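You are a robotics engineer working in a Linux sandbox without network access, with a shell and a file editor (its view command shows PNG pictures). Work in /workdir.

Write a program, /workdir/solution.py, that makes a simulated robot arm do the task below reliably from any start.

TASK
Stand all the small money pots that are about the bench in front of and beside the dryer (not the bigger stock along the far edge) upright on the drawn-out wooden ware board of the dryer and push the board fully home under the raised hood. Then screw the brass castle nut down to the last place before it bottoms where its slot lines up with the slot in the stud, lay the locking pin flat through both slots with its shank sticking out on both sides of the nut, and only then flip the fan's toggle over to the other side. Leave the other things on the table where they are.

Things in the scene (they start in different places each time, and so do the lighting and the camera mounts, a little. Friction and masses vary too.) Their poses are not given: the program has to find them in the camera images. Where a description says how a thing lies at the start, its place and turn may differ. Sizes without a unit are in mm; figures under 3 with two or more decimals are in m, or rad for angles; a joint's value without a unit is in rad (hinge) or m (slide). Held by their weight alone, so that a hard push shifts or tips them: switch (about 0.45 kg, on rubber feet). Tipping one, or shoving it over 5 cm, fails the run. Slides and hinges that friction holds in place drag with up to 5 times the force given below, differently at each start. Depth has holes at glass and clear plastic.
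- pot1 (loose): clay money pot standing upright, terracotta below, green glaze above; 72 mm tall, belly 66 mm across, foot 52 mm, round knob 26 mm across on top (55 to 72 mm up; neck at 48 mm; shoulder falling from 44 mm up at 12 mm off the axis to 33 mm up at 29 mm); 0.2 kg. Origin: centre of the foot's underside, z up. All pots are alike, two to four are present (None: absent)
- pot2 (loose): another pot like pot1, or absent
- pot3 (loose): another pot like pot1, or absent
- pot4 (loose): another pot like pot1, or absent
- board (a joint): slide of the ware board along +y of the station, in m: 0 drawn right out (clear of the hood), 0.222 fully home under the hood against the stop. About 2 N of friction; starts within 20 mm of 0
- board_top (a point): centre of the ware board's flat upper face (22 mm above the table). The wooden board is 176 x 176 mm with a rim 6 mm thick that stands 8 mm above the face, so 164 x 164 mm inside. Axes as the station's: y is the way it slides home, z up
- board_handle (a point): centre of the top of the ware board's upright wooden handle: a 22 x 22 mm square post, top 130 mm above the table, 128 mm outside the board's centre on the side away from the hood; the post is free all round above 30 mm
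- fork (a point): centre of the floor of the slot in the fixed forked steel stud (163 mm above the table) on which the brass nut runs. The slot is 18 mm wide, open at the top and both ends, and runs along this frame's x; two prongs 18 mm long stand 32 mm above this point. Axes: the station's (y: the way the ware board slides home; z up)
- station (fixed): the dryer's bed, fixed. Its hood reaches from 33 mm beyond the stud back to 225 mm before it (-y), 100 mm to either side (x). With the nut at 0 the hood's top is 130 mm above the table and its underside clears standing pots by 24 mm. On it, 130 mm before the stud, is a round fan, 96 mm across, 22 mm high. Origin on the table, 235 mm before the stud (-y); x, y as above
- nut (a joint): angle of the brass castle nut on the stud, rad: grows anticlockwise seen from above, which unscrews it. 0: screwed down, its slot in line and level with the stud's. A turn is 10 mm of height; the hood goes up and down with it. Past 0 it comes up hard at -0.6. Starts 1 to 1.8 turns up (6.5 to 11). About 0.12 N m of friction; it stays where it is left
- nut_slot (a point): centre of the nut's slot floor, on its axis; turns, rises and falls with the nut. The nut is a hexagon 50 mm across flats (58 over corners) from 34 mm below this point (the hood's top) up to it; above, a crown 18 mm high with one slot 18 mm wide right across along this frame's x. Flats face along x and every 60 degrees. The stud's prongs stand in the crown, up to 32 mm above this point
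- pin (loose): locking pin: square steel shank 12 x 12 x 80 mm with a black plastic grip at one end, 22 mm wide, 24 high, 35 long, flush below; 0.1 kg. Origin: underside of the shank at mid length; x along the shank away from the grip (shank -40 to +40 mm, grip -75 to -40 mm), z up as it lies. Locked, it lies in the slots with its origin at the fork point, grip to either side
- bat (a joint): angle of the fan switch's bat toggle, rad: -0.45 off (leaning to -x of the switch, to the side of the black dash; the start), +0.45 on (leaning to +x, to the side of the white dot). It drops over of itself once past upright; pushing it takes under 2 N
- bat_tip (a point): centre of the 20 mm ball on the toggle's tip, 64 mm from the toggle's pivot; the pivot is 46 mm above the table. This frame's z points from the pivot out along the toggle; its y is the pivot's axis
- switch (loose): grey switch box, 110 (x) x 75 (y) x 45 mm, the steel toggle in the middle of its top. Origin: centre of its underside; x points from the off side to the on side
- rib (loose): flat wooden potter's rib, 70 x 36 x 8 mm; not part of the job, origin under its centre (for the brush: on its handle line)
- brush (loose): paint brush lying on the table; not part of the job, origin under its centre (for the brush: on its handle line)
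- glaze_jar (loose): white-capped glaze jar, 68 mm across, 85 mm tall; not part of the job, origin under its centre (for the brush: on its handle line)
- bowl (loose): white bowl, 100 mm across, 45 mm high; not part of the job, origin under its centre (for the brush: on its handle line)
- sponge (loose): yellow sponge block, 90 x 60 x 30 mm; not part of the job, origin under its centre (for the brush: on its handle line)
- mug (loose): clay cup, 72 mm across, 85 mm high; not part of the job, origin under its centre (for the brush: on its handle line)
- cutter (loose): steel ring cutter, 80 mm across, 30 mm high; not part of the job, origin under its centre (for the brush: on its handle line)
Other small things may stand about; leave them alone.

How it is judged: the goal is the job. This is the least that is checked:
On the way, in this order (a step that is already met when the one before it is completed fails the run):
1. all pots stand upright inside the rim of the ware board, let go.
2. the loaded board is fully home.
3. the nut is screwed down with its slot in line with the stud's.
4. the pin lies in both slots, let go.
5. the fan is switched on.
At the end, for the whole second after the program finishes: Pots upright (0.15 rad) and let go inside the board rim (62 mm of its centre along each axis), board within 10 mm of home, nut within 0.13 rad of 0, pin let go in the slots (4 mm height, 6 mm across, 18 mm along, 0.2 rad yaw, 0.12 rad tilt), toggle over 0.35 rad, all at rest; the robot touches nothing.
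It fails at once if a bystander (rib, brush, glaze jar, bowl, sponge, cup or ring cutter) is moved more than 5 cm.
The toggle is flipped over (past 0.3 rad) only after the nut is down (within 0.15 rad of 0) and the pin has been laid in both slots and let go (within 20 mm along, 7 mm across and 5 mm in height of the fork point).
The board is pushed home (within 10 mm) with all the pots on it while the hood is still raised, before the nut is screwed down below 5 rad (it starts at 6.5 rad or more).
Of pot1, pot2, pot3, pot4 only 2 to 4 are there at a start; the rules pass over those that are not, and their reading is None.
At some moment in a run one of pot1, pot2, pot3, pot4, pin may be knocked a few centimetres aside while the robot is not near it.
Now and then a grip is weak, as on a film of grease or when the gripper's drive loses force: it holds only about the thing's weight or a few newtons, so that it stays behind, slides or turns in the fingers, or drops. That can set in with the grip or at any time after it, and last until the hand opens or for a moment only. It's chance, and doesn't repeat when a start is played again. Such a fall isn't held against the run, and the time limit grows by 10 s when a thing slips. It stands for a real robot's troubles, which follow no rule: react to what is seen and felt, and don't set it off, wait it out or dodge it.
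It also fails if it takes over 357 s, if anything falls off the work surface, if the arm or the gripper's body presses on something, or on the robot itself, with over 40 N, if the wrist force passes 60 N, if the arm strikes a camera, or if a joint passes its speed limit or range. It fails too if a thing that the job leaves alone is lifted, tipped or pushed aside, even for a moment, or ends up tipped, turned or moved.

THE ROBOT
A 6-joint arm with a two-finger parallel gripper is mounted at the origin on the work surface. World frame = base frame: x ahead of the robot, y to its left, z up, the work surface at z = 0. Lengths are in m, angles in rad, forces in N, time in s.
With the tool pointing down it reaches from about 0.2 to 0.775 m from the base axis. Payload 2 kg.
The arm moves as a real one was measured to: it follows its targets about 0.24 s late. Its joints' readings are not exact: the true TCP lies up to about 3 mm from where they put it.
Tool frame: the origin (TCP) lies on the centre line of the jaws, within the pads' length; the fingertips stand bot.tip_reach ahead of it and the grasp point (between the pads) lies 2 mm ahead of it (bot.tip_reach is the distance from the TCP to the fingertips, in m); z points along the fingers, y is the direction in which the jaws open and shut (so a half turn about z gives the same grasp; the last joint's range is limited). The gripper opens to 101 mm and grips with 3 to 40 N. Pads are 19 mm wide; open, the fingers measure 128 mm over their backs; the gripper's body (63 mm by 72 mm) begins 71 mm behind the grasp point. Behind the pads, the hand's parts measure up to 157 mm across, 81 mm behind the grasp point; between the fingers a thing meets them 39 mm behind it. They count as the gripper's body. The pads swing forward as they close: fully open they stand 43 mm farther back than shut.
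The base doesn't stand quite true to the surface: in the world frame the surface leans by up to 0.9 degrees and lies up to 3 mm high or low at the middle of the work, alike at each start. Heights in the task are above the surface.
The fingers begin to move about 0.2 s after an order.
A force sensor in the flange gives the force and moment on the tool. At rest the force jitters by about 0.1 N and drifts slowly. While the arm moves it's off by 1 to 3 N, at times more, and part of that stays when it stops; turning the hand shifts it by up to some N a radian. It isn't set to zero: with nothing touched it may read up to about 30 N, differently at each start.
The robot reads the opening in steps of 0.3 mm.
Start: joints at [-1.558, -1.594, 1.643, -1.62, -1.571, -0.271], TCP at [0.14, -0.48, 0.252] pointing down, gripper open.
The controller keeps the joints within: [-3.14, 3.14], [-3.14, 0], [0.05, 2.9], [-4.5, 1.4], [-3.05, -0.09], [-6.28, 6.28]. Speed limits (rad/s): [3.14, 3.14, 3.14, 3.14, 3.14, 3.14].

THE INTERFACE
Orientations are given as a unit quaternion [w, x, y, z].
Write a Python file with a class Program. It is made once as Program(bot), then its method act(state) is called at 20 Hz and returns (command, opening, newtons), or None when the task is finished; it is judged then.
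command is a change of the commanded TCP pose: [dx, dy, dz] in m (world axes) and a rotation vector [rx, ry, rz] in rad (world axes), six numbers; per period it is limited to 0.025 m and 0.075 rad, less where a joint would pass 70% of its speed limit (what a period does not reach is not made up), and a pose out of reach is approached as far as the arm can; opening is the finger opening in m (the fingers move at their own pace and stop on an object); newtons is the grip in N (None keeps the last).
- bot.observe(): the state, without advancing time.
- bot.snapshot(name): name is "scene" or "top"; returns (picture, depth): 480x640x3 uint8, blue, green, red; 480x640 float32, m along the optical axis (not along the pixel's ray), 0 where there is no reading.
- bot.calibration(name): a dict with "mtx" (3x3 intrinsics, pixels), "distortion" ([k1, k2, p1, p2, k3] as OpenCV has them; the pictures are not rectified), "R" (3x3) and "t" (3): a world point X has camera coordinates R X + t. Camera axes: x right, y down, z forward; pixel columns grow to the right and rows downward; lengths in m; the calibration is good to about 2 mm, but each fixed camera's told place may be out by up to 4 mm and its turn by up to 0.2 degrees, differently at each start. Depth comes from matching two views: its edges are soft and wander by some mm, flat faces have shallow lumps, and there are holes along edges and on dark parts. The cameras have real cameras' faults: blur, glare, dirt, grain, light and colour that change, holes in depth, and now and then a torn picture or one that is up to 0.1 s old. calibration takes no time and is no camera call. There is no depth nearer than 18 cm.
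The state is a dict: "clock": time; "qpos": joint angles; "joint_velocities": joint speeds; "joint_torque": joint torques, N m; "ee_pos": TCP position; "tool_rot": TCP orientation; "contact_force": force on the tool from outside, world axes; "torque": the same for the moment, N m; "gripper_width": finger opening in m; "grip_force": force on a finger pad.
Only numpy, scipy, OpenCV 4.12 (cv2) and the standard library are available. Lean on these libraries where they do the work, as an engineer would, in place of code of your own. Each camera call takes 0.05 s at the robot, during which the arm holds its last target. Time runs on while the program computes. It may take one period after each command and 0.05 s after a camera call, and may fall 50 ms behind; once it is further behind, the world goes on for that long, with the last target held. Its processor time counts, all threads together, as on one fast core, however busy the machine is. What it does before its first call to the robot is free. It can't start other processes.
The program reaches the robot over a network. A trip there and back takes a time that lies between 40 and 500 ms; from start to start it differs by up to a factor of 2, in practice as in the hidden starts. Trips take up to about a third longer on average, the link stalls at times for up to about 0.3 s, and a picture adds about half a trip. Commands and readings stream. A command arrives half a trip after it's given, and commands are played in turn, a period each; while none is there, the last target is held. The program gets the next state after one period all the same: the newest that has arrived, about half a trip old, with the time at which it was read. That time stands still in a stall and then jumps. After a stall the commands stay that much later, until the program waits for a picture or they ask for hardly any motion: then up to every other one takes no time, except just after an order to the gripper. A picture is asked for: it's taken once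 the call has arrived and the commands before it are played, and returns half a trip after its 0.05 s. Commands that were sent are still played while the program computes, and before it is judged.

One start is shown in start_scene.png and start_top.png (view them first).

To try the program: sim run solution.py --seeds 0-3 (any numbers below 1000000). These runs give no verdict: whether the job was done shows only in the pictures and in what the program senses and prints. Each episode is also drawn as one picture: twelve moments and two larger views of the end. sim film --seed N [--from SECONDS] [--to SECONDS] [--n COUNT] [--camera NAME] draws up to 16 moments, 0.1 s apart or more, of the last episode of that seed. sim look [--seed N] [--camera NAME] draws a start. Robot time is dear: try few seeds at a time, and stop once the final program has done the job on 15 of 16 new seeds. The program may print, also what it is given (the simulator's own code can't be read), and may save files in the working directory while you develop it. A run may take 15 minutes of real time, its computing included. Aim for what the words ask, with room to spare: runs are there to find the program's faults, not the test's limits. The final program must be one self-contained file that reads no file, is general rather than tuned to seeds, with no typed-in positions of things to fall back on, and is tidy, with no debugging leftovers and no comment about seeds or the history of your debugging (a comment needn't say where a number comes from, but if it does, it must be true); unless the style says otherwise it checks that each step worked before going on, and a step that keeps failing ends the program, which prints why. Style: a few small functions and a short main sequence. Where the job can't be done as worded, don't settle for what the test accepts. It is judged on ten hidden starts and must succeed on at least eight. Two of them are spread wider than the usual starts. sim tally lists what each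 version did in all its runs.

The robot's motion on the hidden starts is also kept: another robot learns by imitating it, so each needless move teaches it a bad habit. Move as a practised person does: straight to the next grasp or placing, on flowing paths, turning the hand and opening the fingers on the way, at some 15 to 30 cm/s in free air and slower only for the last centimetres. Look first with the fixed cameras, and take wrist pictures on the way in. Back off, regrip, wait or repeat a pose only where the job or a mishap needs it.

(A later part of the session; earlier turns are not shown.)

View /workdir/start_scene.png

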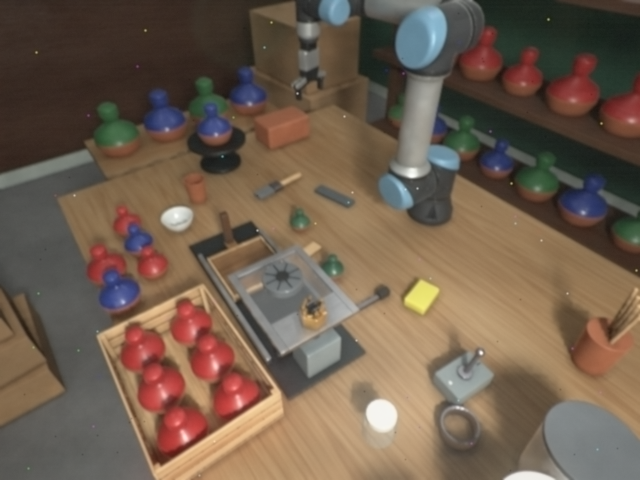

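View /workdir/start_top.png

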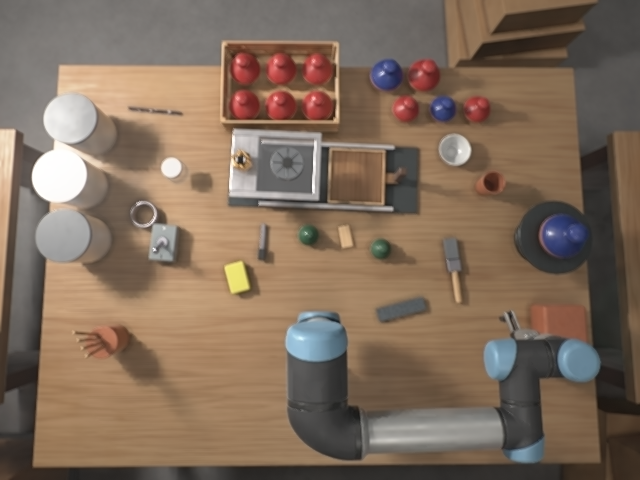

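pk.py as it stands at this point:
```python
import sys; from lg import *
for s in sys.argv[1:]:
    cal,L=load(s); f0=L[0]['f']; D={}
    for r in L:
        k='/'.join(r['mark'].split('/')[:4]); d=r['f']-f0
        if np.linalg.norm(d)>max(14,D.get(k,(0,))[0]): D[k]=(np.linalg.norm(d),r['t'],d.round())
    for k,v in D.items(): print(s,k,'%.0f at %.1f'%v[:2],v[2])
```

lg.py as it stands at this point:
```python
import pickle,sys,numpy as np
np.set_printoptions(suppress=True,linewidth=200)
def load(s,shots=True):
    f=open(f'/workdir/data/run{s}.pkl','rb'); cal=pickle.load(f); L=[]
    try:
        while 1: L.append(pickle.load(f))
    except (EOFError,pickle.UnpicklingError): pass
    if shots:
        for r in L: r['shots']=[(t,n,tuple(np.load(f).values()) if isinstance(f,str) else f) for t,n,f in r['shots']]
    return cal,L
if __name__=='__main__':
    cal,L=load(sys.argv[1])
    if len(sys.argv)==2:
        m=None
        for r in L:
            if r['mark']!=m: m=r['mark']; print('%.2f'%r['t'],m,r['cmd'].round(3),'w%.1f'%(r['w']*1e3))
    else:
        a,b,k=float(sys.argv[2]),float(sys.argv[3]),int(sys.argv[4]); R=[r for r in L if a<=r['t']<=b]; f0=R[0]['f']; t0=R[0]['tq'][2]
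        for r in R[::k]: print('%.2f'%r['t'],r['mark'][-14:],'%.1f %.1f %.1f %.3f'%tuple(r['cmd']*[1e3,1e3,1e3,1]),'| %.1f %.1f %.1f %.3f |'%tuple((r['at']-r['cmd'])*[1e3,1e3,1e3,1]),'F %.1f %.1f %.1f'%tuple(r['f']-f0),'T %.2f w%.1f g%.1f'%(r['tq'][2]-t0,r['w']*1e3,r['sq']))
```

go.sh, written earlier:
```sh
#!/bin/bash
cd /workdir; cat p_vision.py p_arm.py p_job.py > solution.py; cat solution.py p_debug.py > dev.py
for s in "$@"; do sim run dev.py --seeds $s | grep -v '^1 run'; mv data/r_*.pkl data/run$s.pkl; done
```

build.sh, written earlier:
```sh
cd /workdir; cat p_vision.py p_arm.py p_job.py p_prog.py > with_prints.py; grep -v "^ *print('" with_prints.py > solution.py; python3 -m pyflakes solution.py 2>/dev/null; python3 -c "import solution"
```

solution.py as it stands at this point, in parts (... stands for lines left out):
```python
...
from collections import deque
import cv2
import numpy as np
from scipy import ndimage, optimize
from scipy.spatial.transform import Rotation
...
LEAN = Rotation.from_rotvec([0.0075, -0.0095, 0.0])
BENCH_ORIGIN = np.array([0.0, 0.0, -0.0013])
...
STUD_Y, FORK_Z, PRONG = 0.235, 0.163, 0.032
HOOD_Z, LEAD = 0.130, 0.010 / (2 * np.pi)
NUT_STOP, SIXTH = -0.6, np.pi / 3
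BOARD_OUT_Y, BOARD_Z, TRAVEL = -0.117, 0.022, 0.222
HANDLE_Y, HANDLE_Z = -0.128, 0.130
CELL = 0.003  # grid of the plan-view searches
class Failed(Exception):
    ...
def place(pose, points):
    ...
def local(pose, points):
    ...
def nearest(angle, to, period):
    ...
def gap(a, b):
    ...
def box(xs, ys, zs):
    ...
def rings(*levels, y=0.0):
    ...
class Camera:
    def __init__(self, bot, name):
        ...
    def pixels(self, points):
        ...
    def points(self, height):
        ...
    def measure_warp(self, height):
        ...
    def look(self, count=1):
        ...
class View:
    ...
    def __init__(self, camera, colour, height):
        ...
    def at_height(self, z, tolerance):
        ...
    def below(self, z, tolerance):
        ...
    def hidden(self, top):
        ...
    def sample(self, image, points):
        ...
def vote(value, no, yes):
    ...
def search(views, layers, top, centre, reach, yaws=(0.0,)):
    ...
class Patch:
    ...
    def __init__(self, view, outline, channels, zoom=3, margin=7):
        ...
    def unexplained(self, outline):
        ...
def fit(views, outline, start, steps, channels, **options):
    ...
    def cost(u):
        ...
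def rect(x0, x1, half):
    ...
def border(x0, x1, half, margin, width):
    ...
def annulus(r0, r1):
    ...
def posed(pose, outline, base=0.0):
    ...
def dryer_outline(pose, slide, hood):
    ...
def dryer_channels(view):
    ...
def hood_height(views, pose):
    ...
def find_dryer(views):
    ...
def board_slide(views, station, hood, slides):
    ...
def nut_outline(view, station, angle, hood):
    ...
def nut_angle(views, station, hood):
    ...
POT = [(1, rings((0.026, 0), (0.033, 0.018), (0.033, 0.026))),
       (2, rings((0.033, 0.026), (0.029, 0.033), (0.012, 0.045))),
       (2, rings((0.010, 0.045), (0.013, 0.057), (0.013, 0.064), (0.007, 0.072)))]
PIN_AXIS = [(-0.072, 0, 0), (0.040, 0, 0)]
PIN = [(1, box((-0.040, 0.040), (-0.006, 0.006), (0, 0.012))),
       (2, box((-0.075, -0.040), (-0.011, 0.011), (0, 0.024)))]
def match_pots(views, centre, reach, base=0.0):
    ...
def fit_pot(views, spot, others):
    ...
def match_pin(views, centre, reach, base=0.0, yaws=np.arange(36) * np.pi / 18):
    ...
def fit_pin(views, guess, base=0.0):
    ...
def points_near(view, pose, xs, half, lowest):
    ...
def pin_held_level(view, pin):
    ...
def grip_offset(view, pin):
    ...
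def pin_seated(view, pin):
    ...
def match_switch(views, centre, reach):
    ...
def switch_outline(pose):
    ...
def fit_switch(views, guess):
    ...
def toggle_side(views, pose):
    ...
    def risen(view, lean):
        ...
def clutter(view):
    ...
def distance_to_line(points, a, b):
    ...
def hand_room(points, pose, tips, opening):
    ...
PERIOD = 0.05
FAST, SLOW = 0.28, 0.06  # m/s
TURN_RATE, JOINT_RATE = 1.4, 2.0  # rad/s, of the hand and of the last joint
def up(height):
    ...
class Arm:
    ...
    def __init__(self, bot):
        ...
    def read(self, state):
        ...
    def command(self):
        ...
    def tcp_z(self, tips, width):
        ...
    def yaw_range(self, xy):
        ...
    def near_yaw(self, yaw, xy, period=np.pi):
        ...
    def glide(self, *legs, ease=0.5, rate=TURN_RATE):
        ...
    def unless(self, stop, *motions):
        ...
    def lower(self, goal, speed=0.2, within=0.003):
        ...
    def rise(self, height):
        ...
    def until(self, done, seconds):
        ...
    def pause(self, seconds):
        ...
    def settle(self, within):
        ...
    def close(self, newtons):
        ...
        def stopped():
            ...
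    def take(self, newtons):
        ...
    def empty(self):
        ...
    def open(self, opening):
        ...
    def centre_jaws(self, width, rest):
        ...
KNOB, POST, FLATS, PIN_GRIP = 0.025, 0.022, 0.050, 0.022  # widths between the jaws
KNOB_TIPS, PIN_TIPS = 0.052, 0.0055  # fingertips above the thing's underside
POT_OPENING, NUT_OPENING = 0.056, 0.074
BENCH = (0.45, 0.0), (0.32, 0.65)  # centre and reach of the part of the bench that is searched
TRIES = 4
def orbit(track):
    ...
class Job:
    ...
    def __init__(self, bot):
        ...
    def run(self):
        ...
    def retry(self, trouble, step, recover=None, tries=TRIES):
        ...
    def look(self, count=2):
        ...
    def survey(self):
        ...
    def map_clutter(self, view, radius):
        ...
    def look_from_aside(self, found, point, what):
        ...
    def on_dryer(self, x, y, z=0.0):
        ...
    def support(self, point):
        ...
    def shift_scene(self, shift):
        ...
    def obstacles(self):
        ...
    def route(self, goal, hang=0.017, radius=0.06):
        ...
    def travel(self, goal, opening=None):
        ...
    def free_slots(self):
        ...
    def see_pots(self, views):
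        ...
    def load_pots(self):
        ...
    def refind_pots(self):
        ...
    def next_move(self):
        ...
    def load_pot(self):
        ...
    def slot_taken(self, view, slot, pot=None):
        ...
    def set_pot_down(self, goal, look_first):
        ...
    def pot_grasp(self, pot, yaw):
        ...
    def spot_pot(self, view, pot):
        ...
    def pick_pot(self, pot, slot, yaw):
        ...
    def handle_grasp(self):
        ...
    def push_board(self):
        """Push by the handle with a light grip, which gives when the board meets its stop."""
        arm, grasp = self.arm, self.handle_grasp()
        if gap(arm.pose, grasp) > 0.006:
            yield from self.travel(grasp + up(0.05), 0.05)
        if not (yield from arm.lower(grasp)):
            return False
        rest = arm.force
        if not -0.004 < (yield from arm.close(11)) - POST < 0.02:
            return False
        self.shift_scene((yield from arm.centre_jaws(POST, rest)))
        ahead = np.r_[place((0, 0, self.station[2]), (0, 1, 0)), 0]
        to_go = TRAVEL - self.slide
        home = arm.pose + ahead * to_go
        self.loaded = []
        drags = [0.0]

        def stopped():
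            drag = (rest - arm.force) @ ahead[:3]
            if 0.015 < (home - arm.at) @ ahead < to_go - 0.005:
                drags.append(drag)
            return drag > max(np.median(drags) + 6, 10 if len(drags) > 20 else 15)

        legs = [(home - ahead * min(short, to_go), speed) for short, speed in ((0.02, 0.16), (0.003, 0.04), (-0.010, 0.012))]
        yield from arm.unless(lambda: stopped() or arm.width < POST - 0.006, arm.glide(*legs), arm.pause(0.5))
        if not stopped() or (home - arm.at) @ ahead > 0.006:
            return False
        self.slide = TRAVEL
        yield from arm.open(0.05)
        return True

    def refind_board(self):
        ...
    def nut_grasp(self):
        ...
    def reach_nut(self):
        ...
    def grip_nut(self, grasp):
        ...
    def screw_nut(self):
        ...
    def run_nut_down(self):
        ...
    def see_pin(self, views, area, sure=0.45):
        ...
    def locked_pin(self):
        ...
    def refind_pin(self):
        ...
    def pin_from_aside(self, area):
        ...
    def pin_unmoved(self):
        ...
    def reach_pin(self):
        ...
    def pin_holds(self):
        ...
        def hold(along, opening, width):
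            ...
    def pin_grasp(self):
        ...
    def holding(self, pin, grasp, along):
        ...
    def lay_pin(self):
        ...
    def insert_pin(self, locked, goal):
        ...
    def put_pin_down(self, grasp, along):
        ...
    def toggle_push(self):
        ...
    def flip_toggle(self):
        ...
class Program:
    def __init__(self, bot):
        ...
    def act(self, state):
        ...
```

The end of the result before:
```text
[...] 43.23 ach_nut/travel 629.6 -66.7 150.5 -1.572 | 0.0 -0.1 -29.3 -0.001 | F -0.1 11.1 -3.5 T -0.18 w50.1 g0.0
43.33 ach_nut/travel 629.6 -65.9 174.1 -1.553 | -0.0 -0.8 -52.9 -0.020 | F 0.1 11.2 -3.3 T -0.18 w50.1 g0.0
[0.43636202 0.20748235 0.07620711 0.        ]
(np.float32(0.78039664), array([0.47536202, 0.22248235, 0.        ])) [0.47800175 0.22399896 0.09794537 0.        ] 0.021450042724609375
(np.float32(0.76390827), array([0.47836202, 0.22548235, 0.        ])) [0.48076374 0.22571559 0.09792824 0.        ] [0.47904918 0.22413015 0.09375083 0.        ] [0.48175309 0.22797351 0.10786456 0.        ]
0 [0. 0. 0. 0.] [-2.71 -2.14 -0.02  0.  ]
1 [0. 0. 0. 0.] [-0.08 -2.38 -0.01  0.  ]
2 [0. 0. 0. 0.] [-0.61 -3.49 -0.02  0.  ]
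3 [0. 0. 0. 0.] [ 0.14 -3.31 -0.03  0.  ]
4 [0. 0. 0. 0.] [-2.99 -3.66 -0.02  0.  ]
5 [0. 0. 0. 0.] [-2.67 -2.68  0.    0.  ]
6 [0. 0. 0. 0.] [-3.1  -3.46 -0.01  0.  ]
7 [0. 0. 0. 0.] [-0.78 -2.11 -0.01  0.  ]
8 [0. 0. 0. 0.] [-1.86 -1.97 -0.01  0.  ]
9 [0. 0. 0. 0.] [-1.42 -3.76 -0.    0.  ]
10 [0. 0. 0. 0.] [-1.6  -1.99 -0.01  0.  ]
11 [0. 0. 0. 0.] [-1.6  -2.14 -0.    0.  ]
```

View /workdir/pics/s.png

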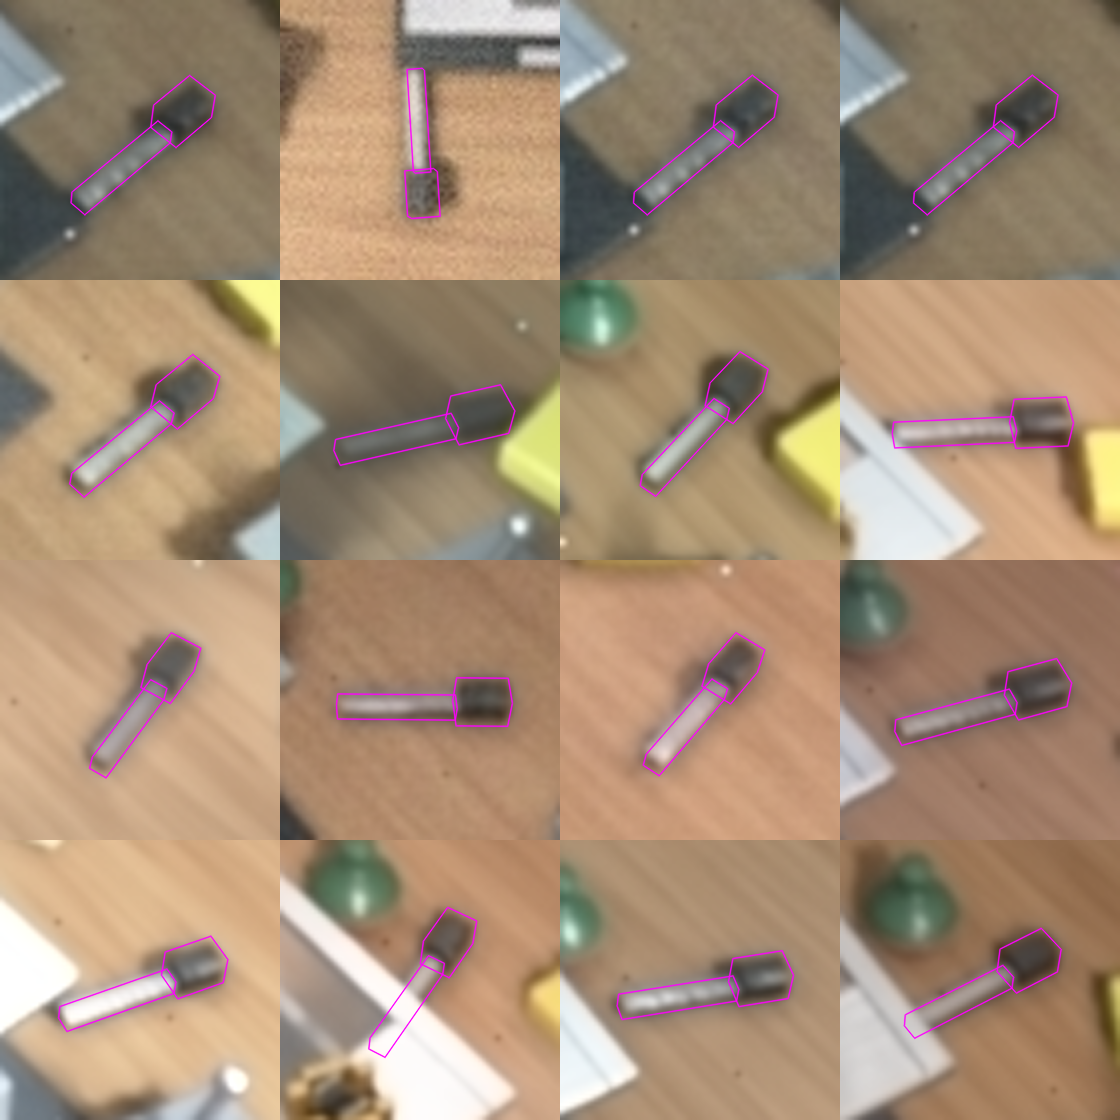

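```bash
cd /workdir && python3 - <<'E'
s=open('p_job.py').read()
s=s.replace("(-0.010, 0.012))]","(-0.010, 0.010))]")
old="""        yield from arm.unless(lambda: stopped() or arm.width < POST - 0.006, arm.glide(*legs), arm.pause(0.5))
"""
assert old in s
s=s.replace(old,old+"        arm.pose -= ahead * ((arm.pose - arm.at) @ ahead)  # stop pressing\n")
open('p_job.py','w').write(s)
E
bash build.sh; sim run solution.py --seeds 104-107; sim tally | tail -1
cat > ends.py <<'E'
import cv2,numpy as np,sys,glob
L=[]
for s in sys.argv[1:]:
    f=max(glob.glob(f'/workdir/pics/film_*_{s}.png'),key=lambda f:int(f.split('_')[-2])); im=cv2.imread(f)[675:]
    a=cv2.resize(im[80:300,130:470],None,fx=2,fy=2,interpolation=cv2.INTER_CUBIC); b=cv2.resize(im[170:420,780:1100],(563,440),interpolation=cv2.INTER_CUBIC)
    r=np.hstack([a,b]); cv2.putText(r,s,(5,25),0,0.8,(0,255,255),2); L.append(r)
cv2.imwrite('/workdir/pics/e.png',np.vstack(L))
E
python3 ends.py 104 105 106 107
```

View /workdir/pics/e.png

```text
seed 104: ran (80.21 s, 2.95 s of it while the program computed)
  peaks (forces smoothed over 0.04 s; joint_speed as a share of its limit): {'wrist_N': 46.29, 'joint_speed': 0.44}
  printed:
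    65.5 s: the pin does not lie in the slots yet
    Done.
seed 105: ran (65.89 s, 1.84 s of it while the program computed)
  peaks (forces smoothed over 0.04 s; joint_speed as a share of its limit): {'wrist_N': 20.23, 'joint_speed': 0.45}
  printed:
    Done.
seed 106: ran (59.7 s, 2.31 s of it while the program computed)
  peaks (forces smoothed over 0.04 s; joint_speed as a share of its limit): {'wrist_N': 26.01, 'joint_speed': 0.44}
  printed:
    Done.
seed 107: ran (60.28 s, 2.71 s of it while the program computed)
  peaks (forces smoothed over 0.04 s; joint_speed as a share of its limit): {'wrist_N': 24.58, 'joint_speed': 0.44}
  printed:
    38.1 s: the nut does not screw down yet
    Done.
seed 104 drawn, picture: /workdir/pics/film_47_104.png
seed 105 drawn, picture: /workdir/pics/film_47_105.png
seed 106 drawn, picture: /workdir/pics/film_47_106.png
seed 107 drawn, picture: /workdir/pics/film_47_107.png
4 run
version 19, solution.py as it stands: 4 runs, on seeds 104-107; peak wrist force 46 N, highest fall 7 mm, largest shift of a thing to be left alone 0 mm
```

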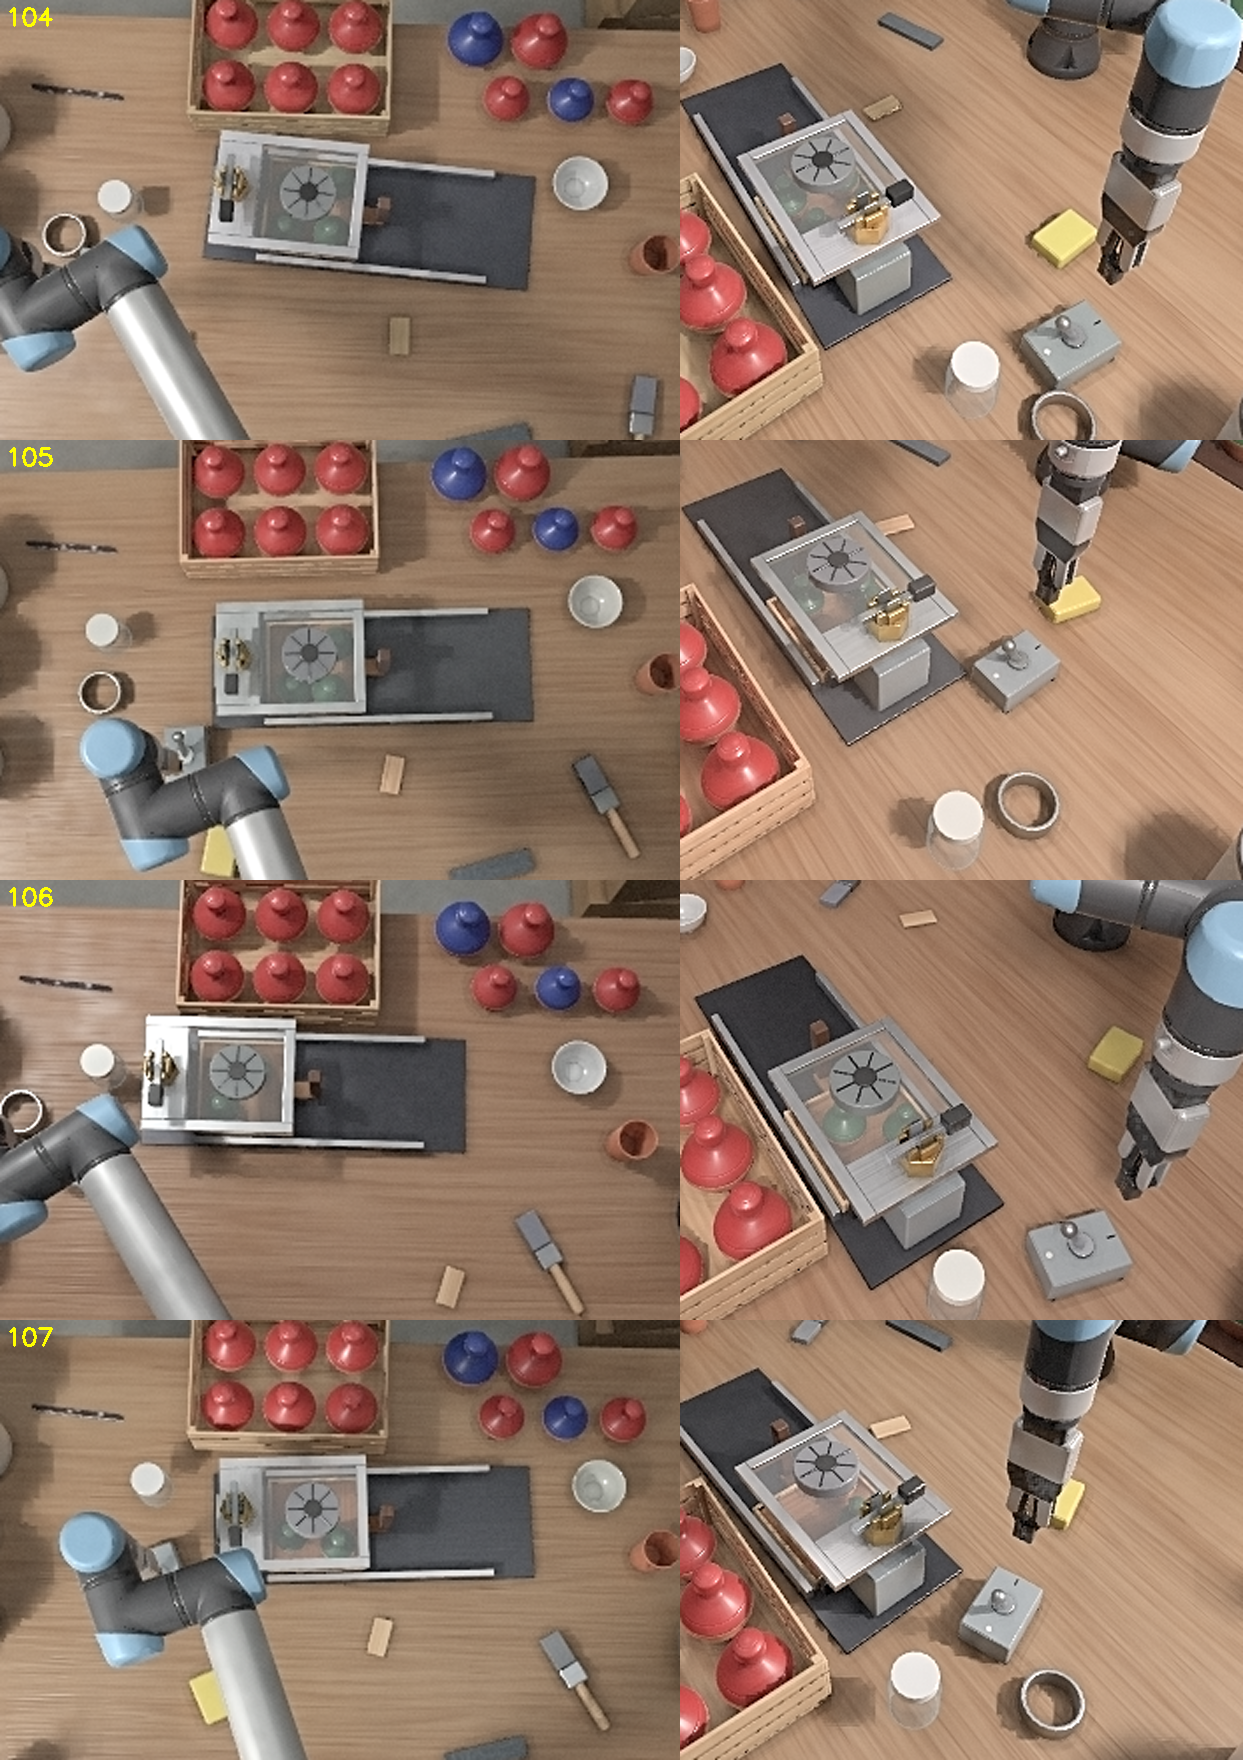

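```bash
cd /workdir && sim film --seed 104 --from 57 --to 75 --n 16; ./go.sh 104 107; python3 pk.py 104; python3 pk.py 107
```

```text
picture: /workdir/pics/part_3_104.png
seed 104: ran (69.43 s, 1.99 s of it while the program computed)
  peaks (forces smoothed over 0.04 s; joint_speed as a share of its limit): {'wrist_N': 20.93, 'joint_speed': 0.44}
  printed:
    pots [0.72, 0.71, 0.71, 0.66] [[-218.0, 247.0, 0.0], [-162.0, -225.0, 0.0], [-106.0, -323.0, 0.0], [-172.0, 108.0, 0.0]]
    see pin [(0.9, [0.432, 0.249, 0.175], 0.0)]
    survey [ 0.6099 -0.0244 -0.0743] 0.0065 6.96 7.42 4
    spot 0.65 [-0.2  0.4]
    spot 0.53 [0.7 0.7]
    spot 0.72 [-0.2 -0.5]
    spot 0.68 [0.1 1.5]
    pots [0.69, 0.59, 0.52, 0.48] [[36.0, -36.0, 22.0], [-44.0, -44.0, 22.0], [36.0, 37.0, 22.0], [-45.0, 41.0, 22.0]]
    centre 0.0235 20.4 [ 2.8 -0.2  0. ]
    home -0.0003 True 9.0 0.021910000000000002
    centre 0.0513 4.8 [-0.3 -0.2  0. ]
    stop -0.676 1.49 0.050706 0.050706
    axis [ 1.7 -3. ] 0.003404595788979776
    centre 0.0498 -0.0 [ 0. -0. -0.]
    nut width 0.049454000000000005
    hold 0.011 -0.055 0.045
    spot pin 0.87 0.87 [[-1.3, -0.5, 0.0], [-1.4, -0.0, 0.0]]
    hold 0.011 -0.055 0.045
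    level 110 [-0.00013864  0.0088053 ]
    grip 160 [0.0014 0.0021 0.0011]
    Done.
seed 104 drawn, picture: /workdir/pics/film_48_104.png
seed 107: ran (52.66 s, 0.75 s of it while the program computed)
  peaks (forces smoothed over 0.04 s; joint_speed as a share of its limit): {'wrist_N': 24.64, 'joint_speed': 0.44}
  printed:
    pots [0.74, 0.72] [[-277.0, -124.0, 0.0], [-189.0, -336.0, 0.0]]
    see pin [(0.79, [0.435, 0.177, 6.109], 0.0)]
    survey [ 0.6305 -0.0396  0.0447] 0.0084 7.49 7.49 2
    spot 0.76 [0.5 0.2]
    spot 0.71 [0.1 0.5]
    pots [0.63, 0.48] [[-42.0, -40.0, 22.0], [-43.0, 43.0, 22.0]]
    centre 0.0219 2.7 [0.4 0.  0. ]
    home -0.0011 True 9.3 0.021910000000000002
    centre 0.052 -14.8 [ 1.  3. -0.]
    stop -0.674 0.88 0.051019 0.051019
    axis [0. 3.] 0.0017931474606717283
    centre 0.0498 1.5 [-0.1  0.1  0. ]
    nut width 0.049454000000000005
    hold 0.011 -0.055 0.045
    spot pin 0.77 0.76 [[-0.8, -1.0, 0.0], [-0.7, -0.9, 0.0]]
    hold 0.011 -0.055 0.045
    level 125 [-0.00038745  0.01008013]
    grip 145 [ 0.0024  0.0009 -0.0019]
    Done.
seed 107 drawn, picture: /workdir/pics/film_49_107.png
104 retry/push_board/close/until 21 at 35.0 [20. -4. -3.]
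104 retry/push_board/centre_jaws/glide 20 at 35.1 [20. -4. -2.]
104 retry/push_board/centre_jaws/pause 20 at 35.3 [20. -4. -2.]
104 retry/push_board/unless 16 at 38.3 [  6. -15.   4.]
104 retry/push_board/open/until 22 at 38.4 [  6. -21.   3.]
104 retry/screw_nut/open/until 15 at 51.5 [11.  9. -2.]
107 retry/push_board/open/until 24 at 21.6 [  3. -24.  -3.]
107 retry/screw_nut/run_nut_down/grip_nut 20 at 27.2 [ 5. 16. 10.]
107 retry/screw_nut/run_nut_down 27 at 29.4 [-17.   1.  21.]
107 retry/screw_nut/open/until 22 at 35.5 [-11.   3.  19.]
```

View /workdir/pics/part_3_104.png

```bash
cd /workdir && python3 lg.py 107 26.5 38.5 3
```

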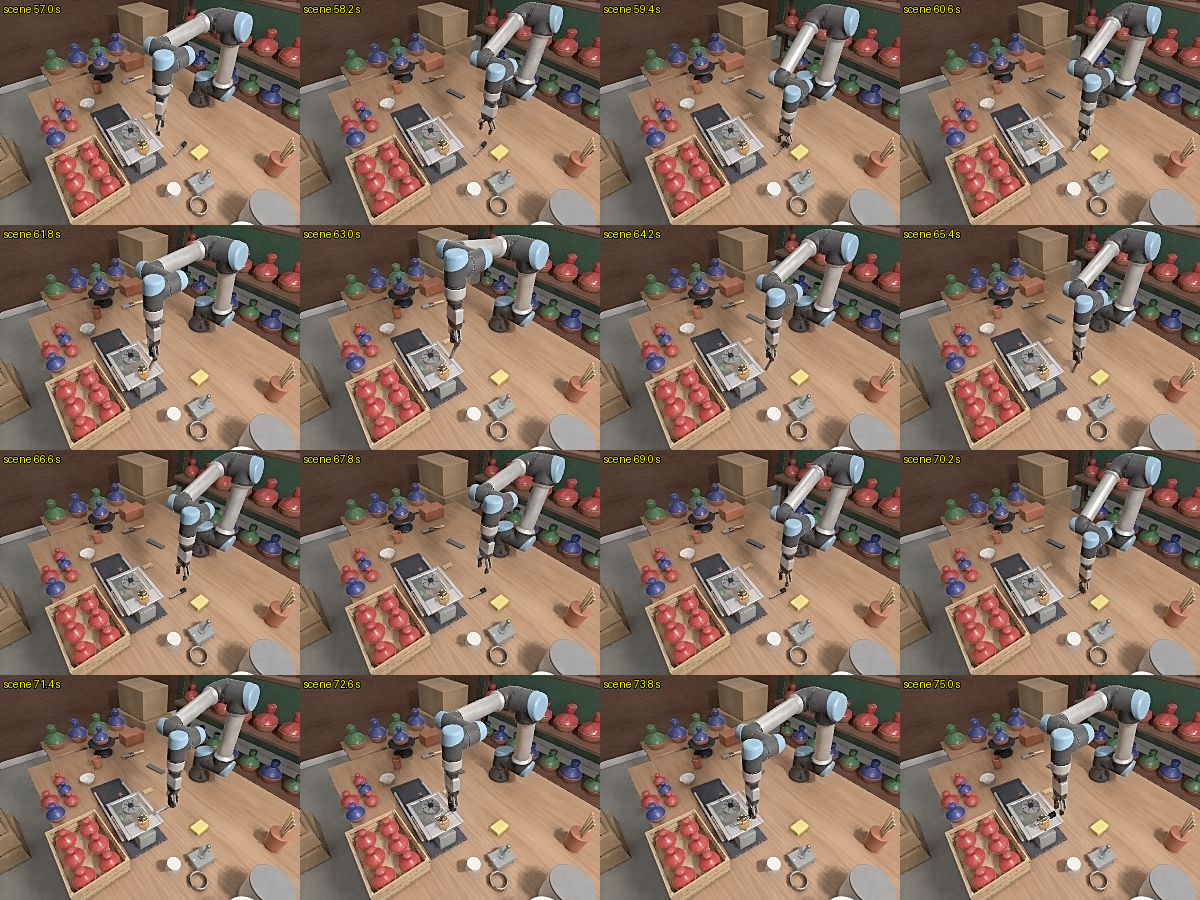

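```text
26.50 t/lower/unless 620.4 195.2 170.3 2.821 | 0.1 0.0 12.2 -0.000 | F 0.0 0.0 0.0 T 0.00 w73.9 g0.0
26.65 t/lower/unless 620.4 195.2 170.3 2.821 | 0.0 0.0 4.8 -0.000 | F -0.1 -0.2 0.8 T -0.01 w73.9 g0.0
26.79 ut/close/until 620.4 195.2 170.3 2.821 | -0.0 -0.0 1.6 -0.000 | F -0.2 -0.1 0.6 T 0.00 w73.9 g0.0
26.95 ut/close/until 620.4 195.2 170.3 2.821 | 0.0 -0.0 0.4 -0.000 | F -0.2 0.3 0.9 T 0.01 w73.9 g0.0
27.10 ut/close/until 620.4 195.2 170.3 2.821 | 0.0 0.0 0.1 0.000 | F -0.1 -0.0 0.3 T 0.01 w68.9 g0.0
27.25 ut/close/until 620.4 195.2 170.3 2.821 | 1.1 1.5 1.3 0.001 | F 7.9 13.9 10.4 T 0.07 w52.6 g7.5
27.40 tre_jaws/glide 620.5 195.5 170.3 2.821 | 1.1 1.5 1.6 0.001 | F 7.7 12.7 8.9 T 0.04 w52.0 g7.3
27.55 tre_jaws/glide 621.4 198.1 170.3 2.821 | 0.3 -1.1 1.6 0.001 | F 7.8 12.7 8.8 T 0.04 w52.0 g7.3
27.68 ws/pause/until 621.4 198.2 170.3 2.821 | 0.3 -0.9 1.5 0.001 | F 5.7 10.0 9.8 T 0.04 w51.6 g7.0
27.85 ws/pause/until 621.4 198.2 170.3 2.821 | 0.5 -0.5 1.4 0.000 | F 0.4 1.5 11.5 T 0.07 w51.6 g6.7
28.00 t/run_nut_down 621.9 197.8 170.3 2.817 | 0.0 0.0 1.3 0.004 | F -1.4 -2.0 12.3 T 0.07 w51.6 g6.6
28.15 t/run_nut_down 621.9 197.8 170.2 2.781 | 0.0 0.0 1.7 0.040 | F -3.4 -3.1 16.3 T 0.00 w51.0 g21.2
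28.30 t/run_nut_down 621.9 197.8 170.1 2.709 | 0.1 -0.1 1.8 0.107 | F -5.9 -3.2 16.7 T 0.07 w51.0 g21.7
28.45 t/run_nut_down 622.0 197.7 169.9 2.601 | 0.1 -0.0 1.9 0.191 | F -7.5 -3.0 18.3 T 0.09 w51.0 g21.8
28.60 t/run_nut_down 622.1 197.5 169.7 2.457 | -0.0 0.1 2.0 0.279 | F -8.4 -3.7 18.2 T 0.09 w51.0 g22.0
28.74 t/run_nut_down 622.1 197.1 169.4 2.277 | -0.1 0.4 2.2 0.375 | F -9.9 -4.4 19.3 T 0.11 w51.0 g22.1
28.90 t/run_nut_down 621.9 196.7 169.1 2.069 | 0.1 0.6 2.3 0.451 | F -11.7 -3.6 20.9 T 0.13 w51.0 g22.2
29.05 t/run_nut_down 621.6 196.5 168.7 1.859 | 0.3 0.6 2.4 0.500 | F -12.6 -2.2 19.6 T 0.11 w51.0 g22.4
29.20 t/run_nut_down 621.2 196.3 168.4 1.649 | 0.5 0.5 2.4 0.527 | F -13.3 -2.9 20.1 T 0.09 w51.0 g22.4
29.35 t/run_nut_down 620.8 196.2 168.1 1.439 | 0.7 0.4 2.4 0.543 | F -13.1 -0.6 19.6 T 0.05 w51.0 g22.4
29.50 t/run_nut_down 620.3 196.2 167.7 1.229 | 0.8 0.2 2.4 0.549 | F -13.8 -0.6 20.0 T 0.02 w51.0 g22.3
29.65 t/run_nut_down 619.9 196.3 167.4 1.019 | 0.8 0.0 2.4 0.551 | F -11.8 -0.5 20.2 T -0.01 w51.0 g22.3
29.80 t/run_nut_down 619.5 196.5 167.1 0.809 | 0.8 -0.2 2.4 0.552 | F -11.9 1.1 21.3 T -0.07 w51.0 g22.2
29.95 t/run_nut_down 619.2 196.8 166.7 0.599 | 0.7 -0.3 2.4 0.552 | F -9.4 2.3 19.3 T -0.10 w51.0 g21.5
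30.10 t/run_nut_down 619.0 197.1 166.4 0.389 | 0.6 -0.5 2.4 0.552 | F -8.4 2.3 18.9 T -0.15 w51.0 g21.2
30.25 t/run_nut_down 618.8 197.5 166.1 0.179 | 0.5 -0.7 2.4 0.552 | F -8.4 2.1 18.1 T -0.18 w51.0 g21.1
30.40 t/run_nut_down 618.7 197.9 165.7 -0.031 | 0.3 -0.8 2.4 0.552 | F -7.1 1.0 19.9 T -0.25 w51.0 g21.1
30.55 t/run_nut_down 618.7 198.3 165.4 -0.241 | 0.1 -0.8 2.4 0.552 | F -6.0 1.6 19.2 T -0.30 w51.0 g21.0
30.69 t/run_nut_down 618.7 198.7 165.0 -0.451 | -0.1 -0.9 2.4 0.564 | F -5.9 1.6 18.8 T -0.28 w51.0 g21.0
30.85 t/run_nut_down 618.9 199.0 164.7 -0.661 | -0.3 -0.8 2.4 0.552 | F -5.7 -0.5 18.9 T -0.31 w51.0 g21.0
30.98 t/run_nut_down 619.1 199.4 164.4 -0.871 | -0.5 -0.8 2.4 0.575 | F -4.8 -0.7 20.4 T -0.32 w51.0 g21.0
31.14 t/run_nut_down 619.4 199.6 164.0 -1.081 | -0.6 -0.7 2.4 0.564 | F -4.6 -0.4 19.5 T -0.32 w51.0 g21.0
31.30 t/run_nut_down 619.7 199.8 163.7 -1.291 | -0.8 -0.5 2.4 0.552 | F -5.1 -1.6 19.0 T -0.29 w51.0 g21.1
31.45 t/run_nut_down 620.1 199.9 163.4 -1.501 | -0.9 -0.4 2.4 0.552 | F -5.2 -2.6 18.6 T -0.26 w51.0 g21.1
31.59 t/run_nut_down 620.5 200.0 163.0 -1.711 | -1.0 -0.2 2.4 0.564 | F -5.3 -3.3 19.4 T -0.24 w51.0 g21.1
31.75 t/run_nut_down 620.8 199.9 162.7 -1.921 | -1.0 0.0 2.4 0.552 | F -5.4 -3.5 18.5 T -0.19 w51.0 g21.1
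31.90 t/run_nut_down 621.2 199.8 162.4 -2.131 | -0.9 0.2 2.4 0.552 | F -5.1 -4.5 18.7 T -0.15 w51.0 g21.1
32.05 t/run_nut_down 621.5 199.6 162.0 -2.341 | -0.9 0.4 2.4 0.552 | F -4.4 -5.2 18.6 T -0.11 w51.0 g21.1
32.20 t/run_nut_down 621.8 199.3 161.7 -2.551 | -0.8 0.5 2.4 0.552 | F -5.8 -5.0 17.9 T -0.05 w51.0 g21.1
32.35 t/run_nut_down 622.0 199.0 161.4 -2.761 | -0.6 0.6 2.4 0.552 | F -7.6 -4.3 17.3 T 0.01 w51.0 g21.1
32.48 t/run_nut_down 622.1 198.7 161.0 -2.971 | -0.5 0.8 2.4 0.575 | F -7.9 -4.7 17.8 T 0.02 w51.0 g21.1
32.65 t/run_nut_down 622.2 198.3 160.7 -3.181 | -0.3 0.9 2.4 0.552 | F -9.2 -3.3 17.5 T 0.06 w51.0 g21.1
32.80 t/run_nut_down 622.2 197.9 160.4 -3.391 | -0.1 0.9 2.4 0.552 | F -9.6 -4.2 18.0 T 0.10 w51.0 g21.1
32.95 t/run_nut_down 622.1 197.5 160.0 -3.601 | 0.1 0.9 2.4 0.552 | F -9.5 -3.5 17.7 T 0.11 w51.0 g21.1
33.10 t/run_nut_down 621.9 197.2 159.7 -3.811 | 0.2 0.9 2.4 0.552 | F -10.1 -2.9 18.5 T 0.14 w51.0 g21.2
33.25 t/run_nut_down 621.7 196.9 159.4 -4.021 | 0.4 0.8 2.4 0.552 | F -9.5 -2.3 20.0 T 0.14 w51.0 g21.2
33.38 t/run_nut_down 621.4 196.7 159.0 -4.231 | 0.6 0.7 2.4 0.575 | F -10.3 -1.3 19.4 T 0.14 w51.0 g21.2
33.55 t/run_nut_down 621.1 196.5 158.7 -4.441 | 0.7 0.6 2.4 0.554 | F -10.0 -1.4 19.6 T 0.11 w51.0 g21.2
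33.70 t/run_nut_down 620.7 196.4 158.4 -4.651 | 0.9 0.5 2.5 0.616 | F -9.1 -0.8 18.3 T 0.10 w51.0 g21.2
33.85 t/run_nut_down 620.4 196.4 158.0 -4.850 | 1.1 0.3 2.5 0.654 | F -9.5 -2.4 18.5 T 0.07 w51.0 g21.2
34.00 t/run_nut_down 620.1 196.4 157.8 -4.979 | 1.0 0.1 2.5 0.591 | F -8.9 -1.0 18.8 T 0.05 w51.0 g21.3
34.15 t/run_nut_down 620.0 196.4 157.7 -5.058 | 0.8 -0.0 2.2 0.467 | F -8.2 -0.8 19.2 T 0.01 w51.0 g21.2
34.30 t/run_nut_down 619.9 196.4 157.6 -5.112 | 0.6 -0.1 2.0 0.331 | F -8.4 0.9 18.9 T -0.05 w51.0 g21.2
34.45 t/run_nut_down 619.8 196.5 157.5 -5.165 | 0.4 -0.1 1.9 0.241 | F -7.6 0.6 17.9 T -0.09 w51.0 g21.1
34.60 t/run_nut_down 619.7 196.5 157.5 -5.217 | 0.3 -0.0 1.8 0.196 | F -7.9 0.6 18.1 T -0.12 w51.0 g21.1
34.75 t/run_nut_down 619.6 196.6 157.4 -5.270 | 0.3 -0.0 1.8 0.180 | F -7.5 1.1 18.8 T -0.11 w51.0 g21.1
34.90 t/run_nut_down 619.5 196.6 157.3 -5.322 | 0.3 -0.1 1.8 0.175 | F -8.4 1.6 18.5 T -0.13 w51.0 g21.1
35.05 t/run_nut_down 619.5 196.6 157.2 -5.375 | 0.3 -0.1 1.8 0.174 | F -7.0 0.9 18.7 T -0.16 w51.0 g21.0
35.20 t/run_nut_down 619.4 196.7 157.1 -5.427 | 0.3 -0.1 1.8 0.173 | F -7.1 1.6 18.9 T -0.16 w51.0 g21.0
35.35 t/run_nut_down 619.3 196.8 157.0 -5.480 | 0.3 -0.1 1.8 0.173 | F -7.5 1.5 18.5 T -0.17 w51.0 g21.0
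35.49 nut/open/until 619.3 196.8 157.0 -5.515 | 0.2 -0.1 1.8 0.159 | F -7.4 1.0 19.1 T 0.72 w51.0 g27.0
35.65 nut/open/until 619.3 196.8 157.0 -5.515 | 0.5 0.4 1.7 0.107 | F 0.6 3.5 14.2 T 3.34 w51.3 g51.9
35.80 nut/open/until 619.3 196.8 157.0 -5.515 | 0.3 0.4 1.3 0.054 | F -2.3 -0.3 13.3 T 2.59 w52.6 g45.1
35.95 grip_nut/glide 619.3 196.8 157.0 -5.509 | -0.5 -0.2 0.5 0.013 | F 2.4 2.0 -0.9 T -0.34 w56.3 g0.0
36.09 grip_nut/glide 619.9 197.6 157.2 -5.377 | -0.6 -0.8 -0.2 -0.131 | F 2.9 2.6 0.7 T -0.36 w63.9 g0.0
36.24 grip_nut/glide 620.4 198.2 157.4 -5.271 | -1.1 -1.3 -0.4 -0.242 | F 3.1 2.3 0.5 T -0.35 w63.9 g0.0
36.40 t/settle/until 620.4 198.2 157.4 -5.268 | -1.1 -1.3 -0.4 -0.225 | F 2.5 3.0 0.7 T -0.35 w63.9 g0.0
36.55 t/settle/until 620.4 198.2 157.4 -5.268 | -0.6 -0.7 -0.2 -0.131 | F 3.5 2.7 1.0 T -0.31 w63.9 g0.0
36.58 t/settle/until 620.4 198.2 157.4 -5.268 | -0.5 -0.6 -0.2 -0.108 | F 3.0 1.8 0.3 T -0.32 w63.9 g0.0
36.84 t/settle/until 620.4 198.2 157.4 -5.268 | -0.1 -0.1 -0.0 -0.016 | F 2.4 2.2 0.2 T -0.32 w63.9 g0.0
37.00 ut/close/until 620.4 198.2 157.4 -5.268 | -0.0 -0.0 -0.0 -0.004 | F 2.3 3.0 -0.1 T -0.31 w63.9 g0.0
37.15 ut/close/until 620.4 198.2 157.4 -5.268 | -0.0 -0.0 -0.0 -0.001 | F 2.0 2.5 0.5 T -0.31 w63.9 g0.0
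37.30 ut/close/until 620.4 198.2 157.4 -5.268 | -0.0 0.0 0.0 -0.000 | F 2.6 2.3 0.2 T -0.31 w53.8 g0.0
37.45 tre_jaws/glide 620.4 198.2 157.4 -5.268 | -0.1 0.1 0.1 0.000 | F 0.1 2.4 3.0 T -0.17 w49.8 g11.3
37.60 crew_nut/glide 620.3 198.2 157.4 -5.267 | 0.0 0.0 0.1 -0.001 | F 0.1 2.6 2.7 T -0.18 w49.8 g11.3
37.75 crew_nut/glide 620.3 198.2 157.4 -5.231 | 0.0 0.0 0.2 -0.036 | F -0.1 2.3 5.1 T -0.08 w49.5 g24.2
37.90 crew_nut/glide 620.3 198.2 157.6 -5.117 | -0.0 0.0 0.0 -0.149 | F 0.1 2.2 3.9 T -0.32 w49.5 g23.6
38.05 crew_nut/glide 620.3 198.2 157.9 -4.968 | -0.0 0.0 -0.2 -0.274 | F 0.8 2.4 3.8 T -0.44 w49.5 g23.3
38.20 crew_nut/glide 620.3 198.2 158.1 -4.819 | -0.0 0.0 -0.3 -0.345 | F -0.0 2.0 3.3 T -0.44 w49.5 g23.3
38.35 crew_nut/glide 620.3 198.2 158.3 -4.704 | -0.0 0.0 -0.3 -0.337 | F 0.2 1.8 4.1 T -0.42 w49.5 g23.3
38.49 crew_nut/glide 620.3 198.2 158.3 -4.669 | -0.1 0.1 -0.1 -0.241 | F -0.0 2.2 3.4 T -0.38 w49.5 g23.3
```

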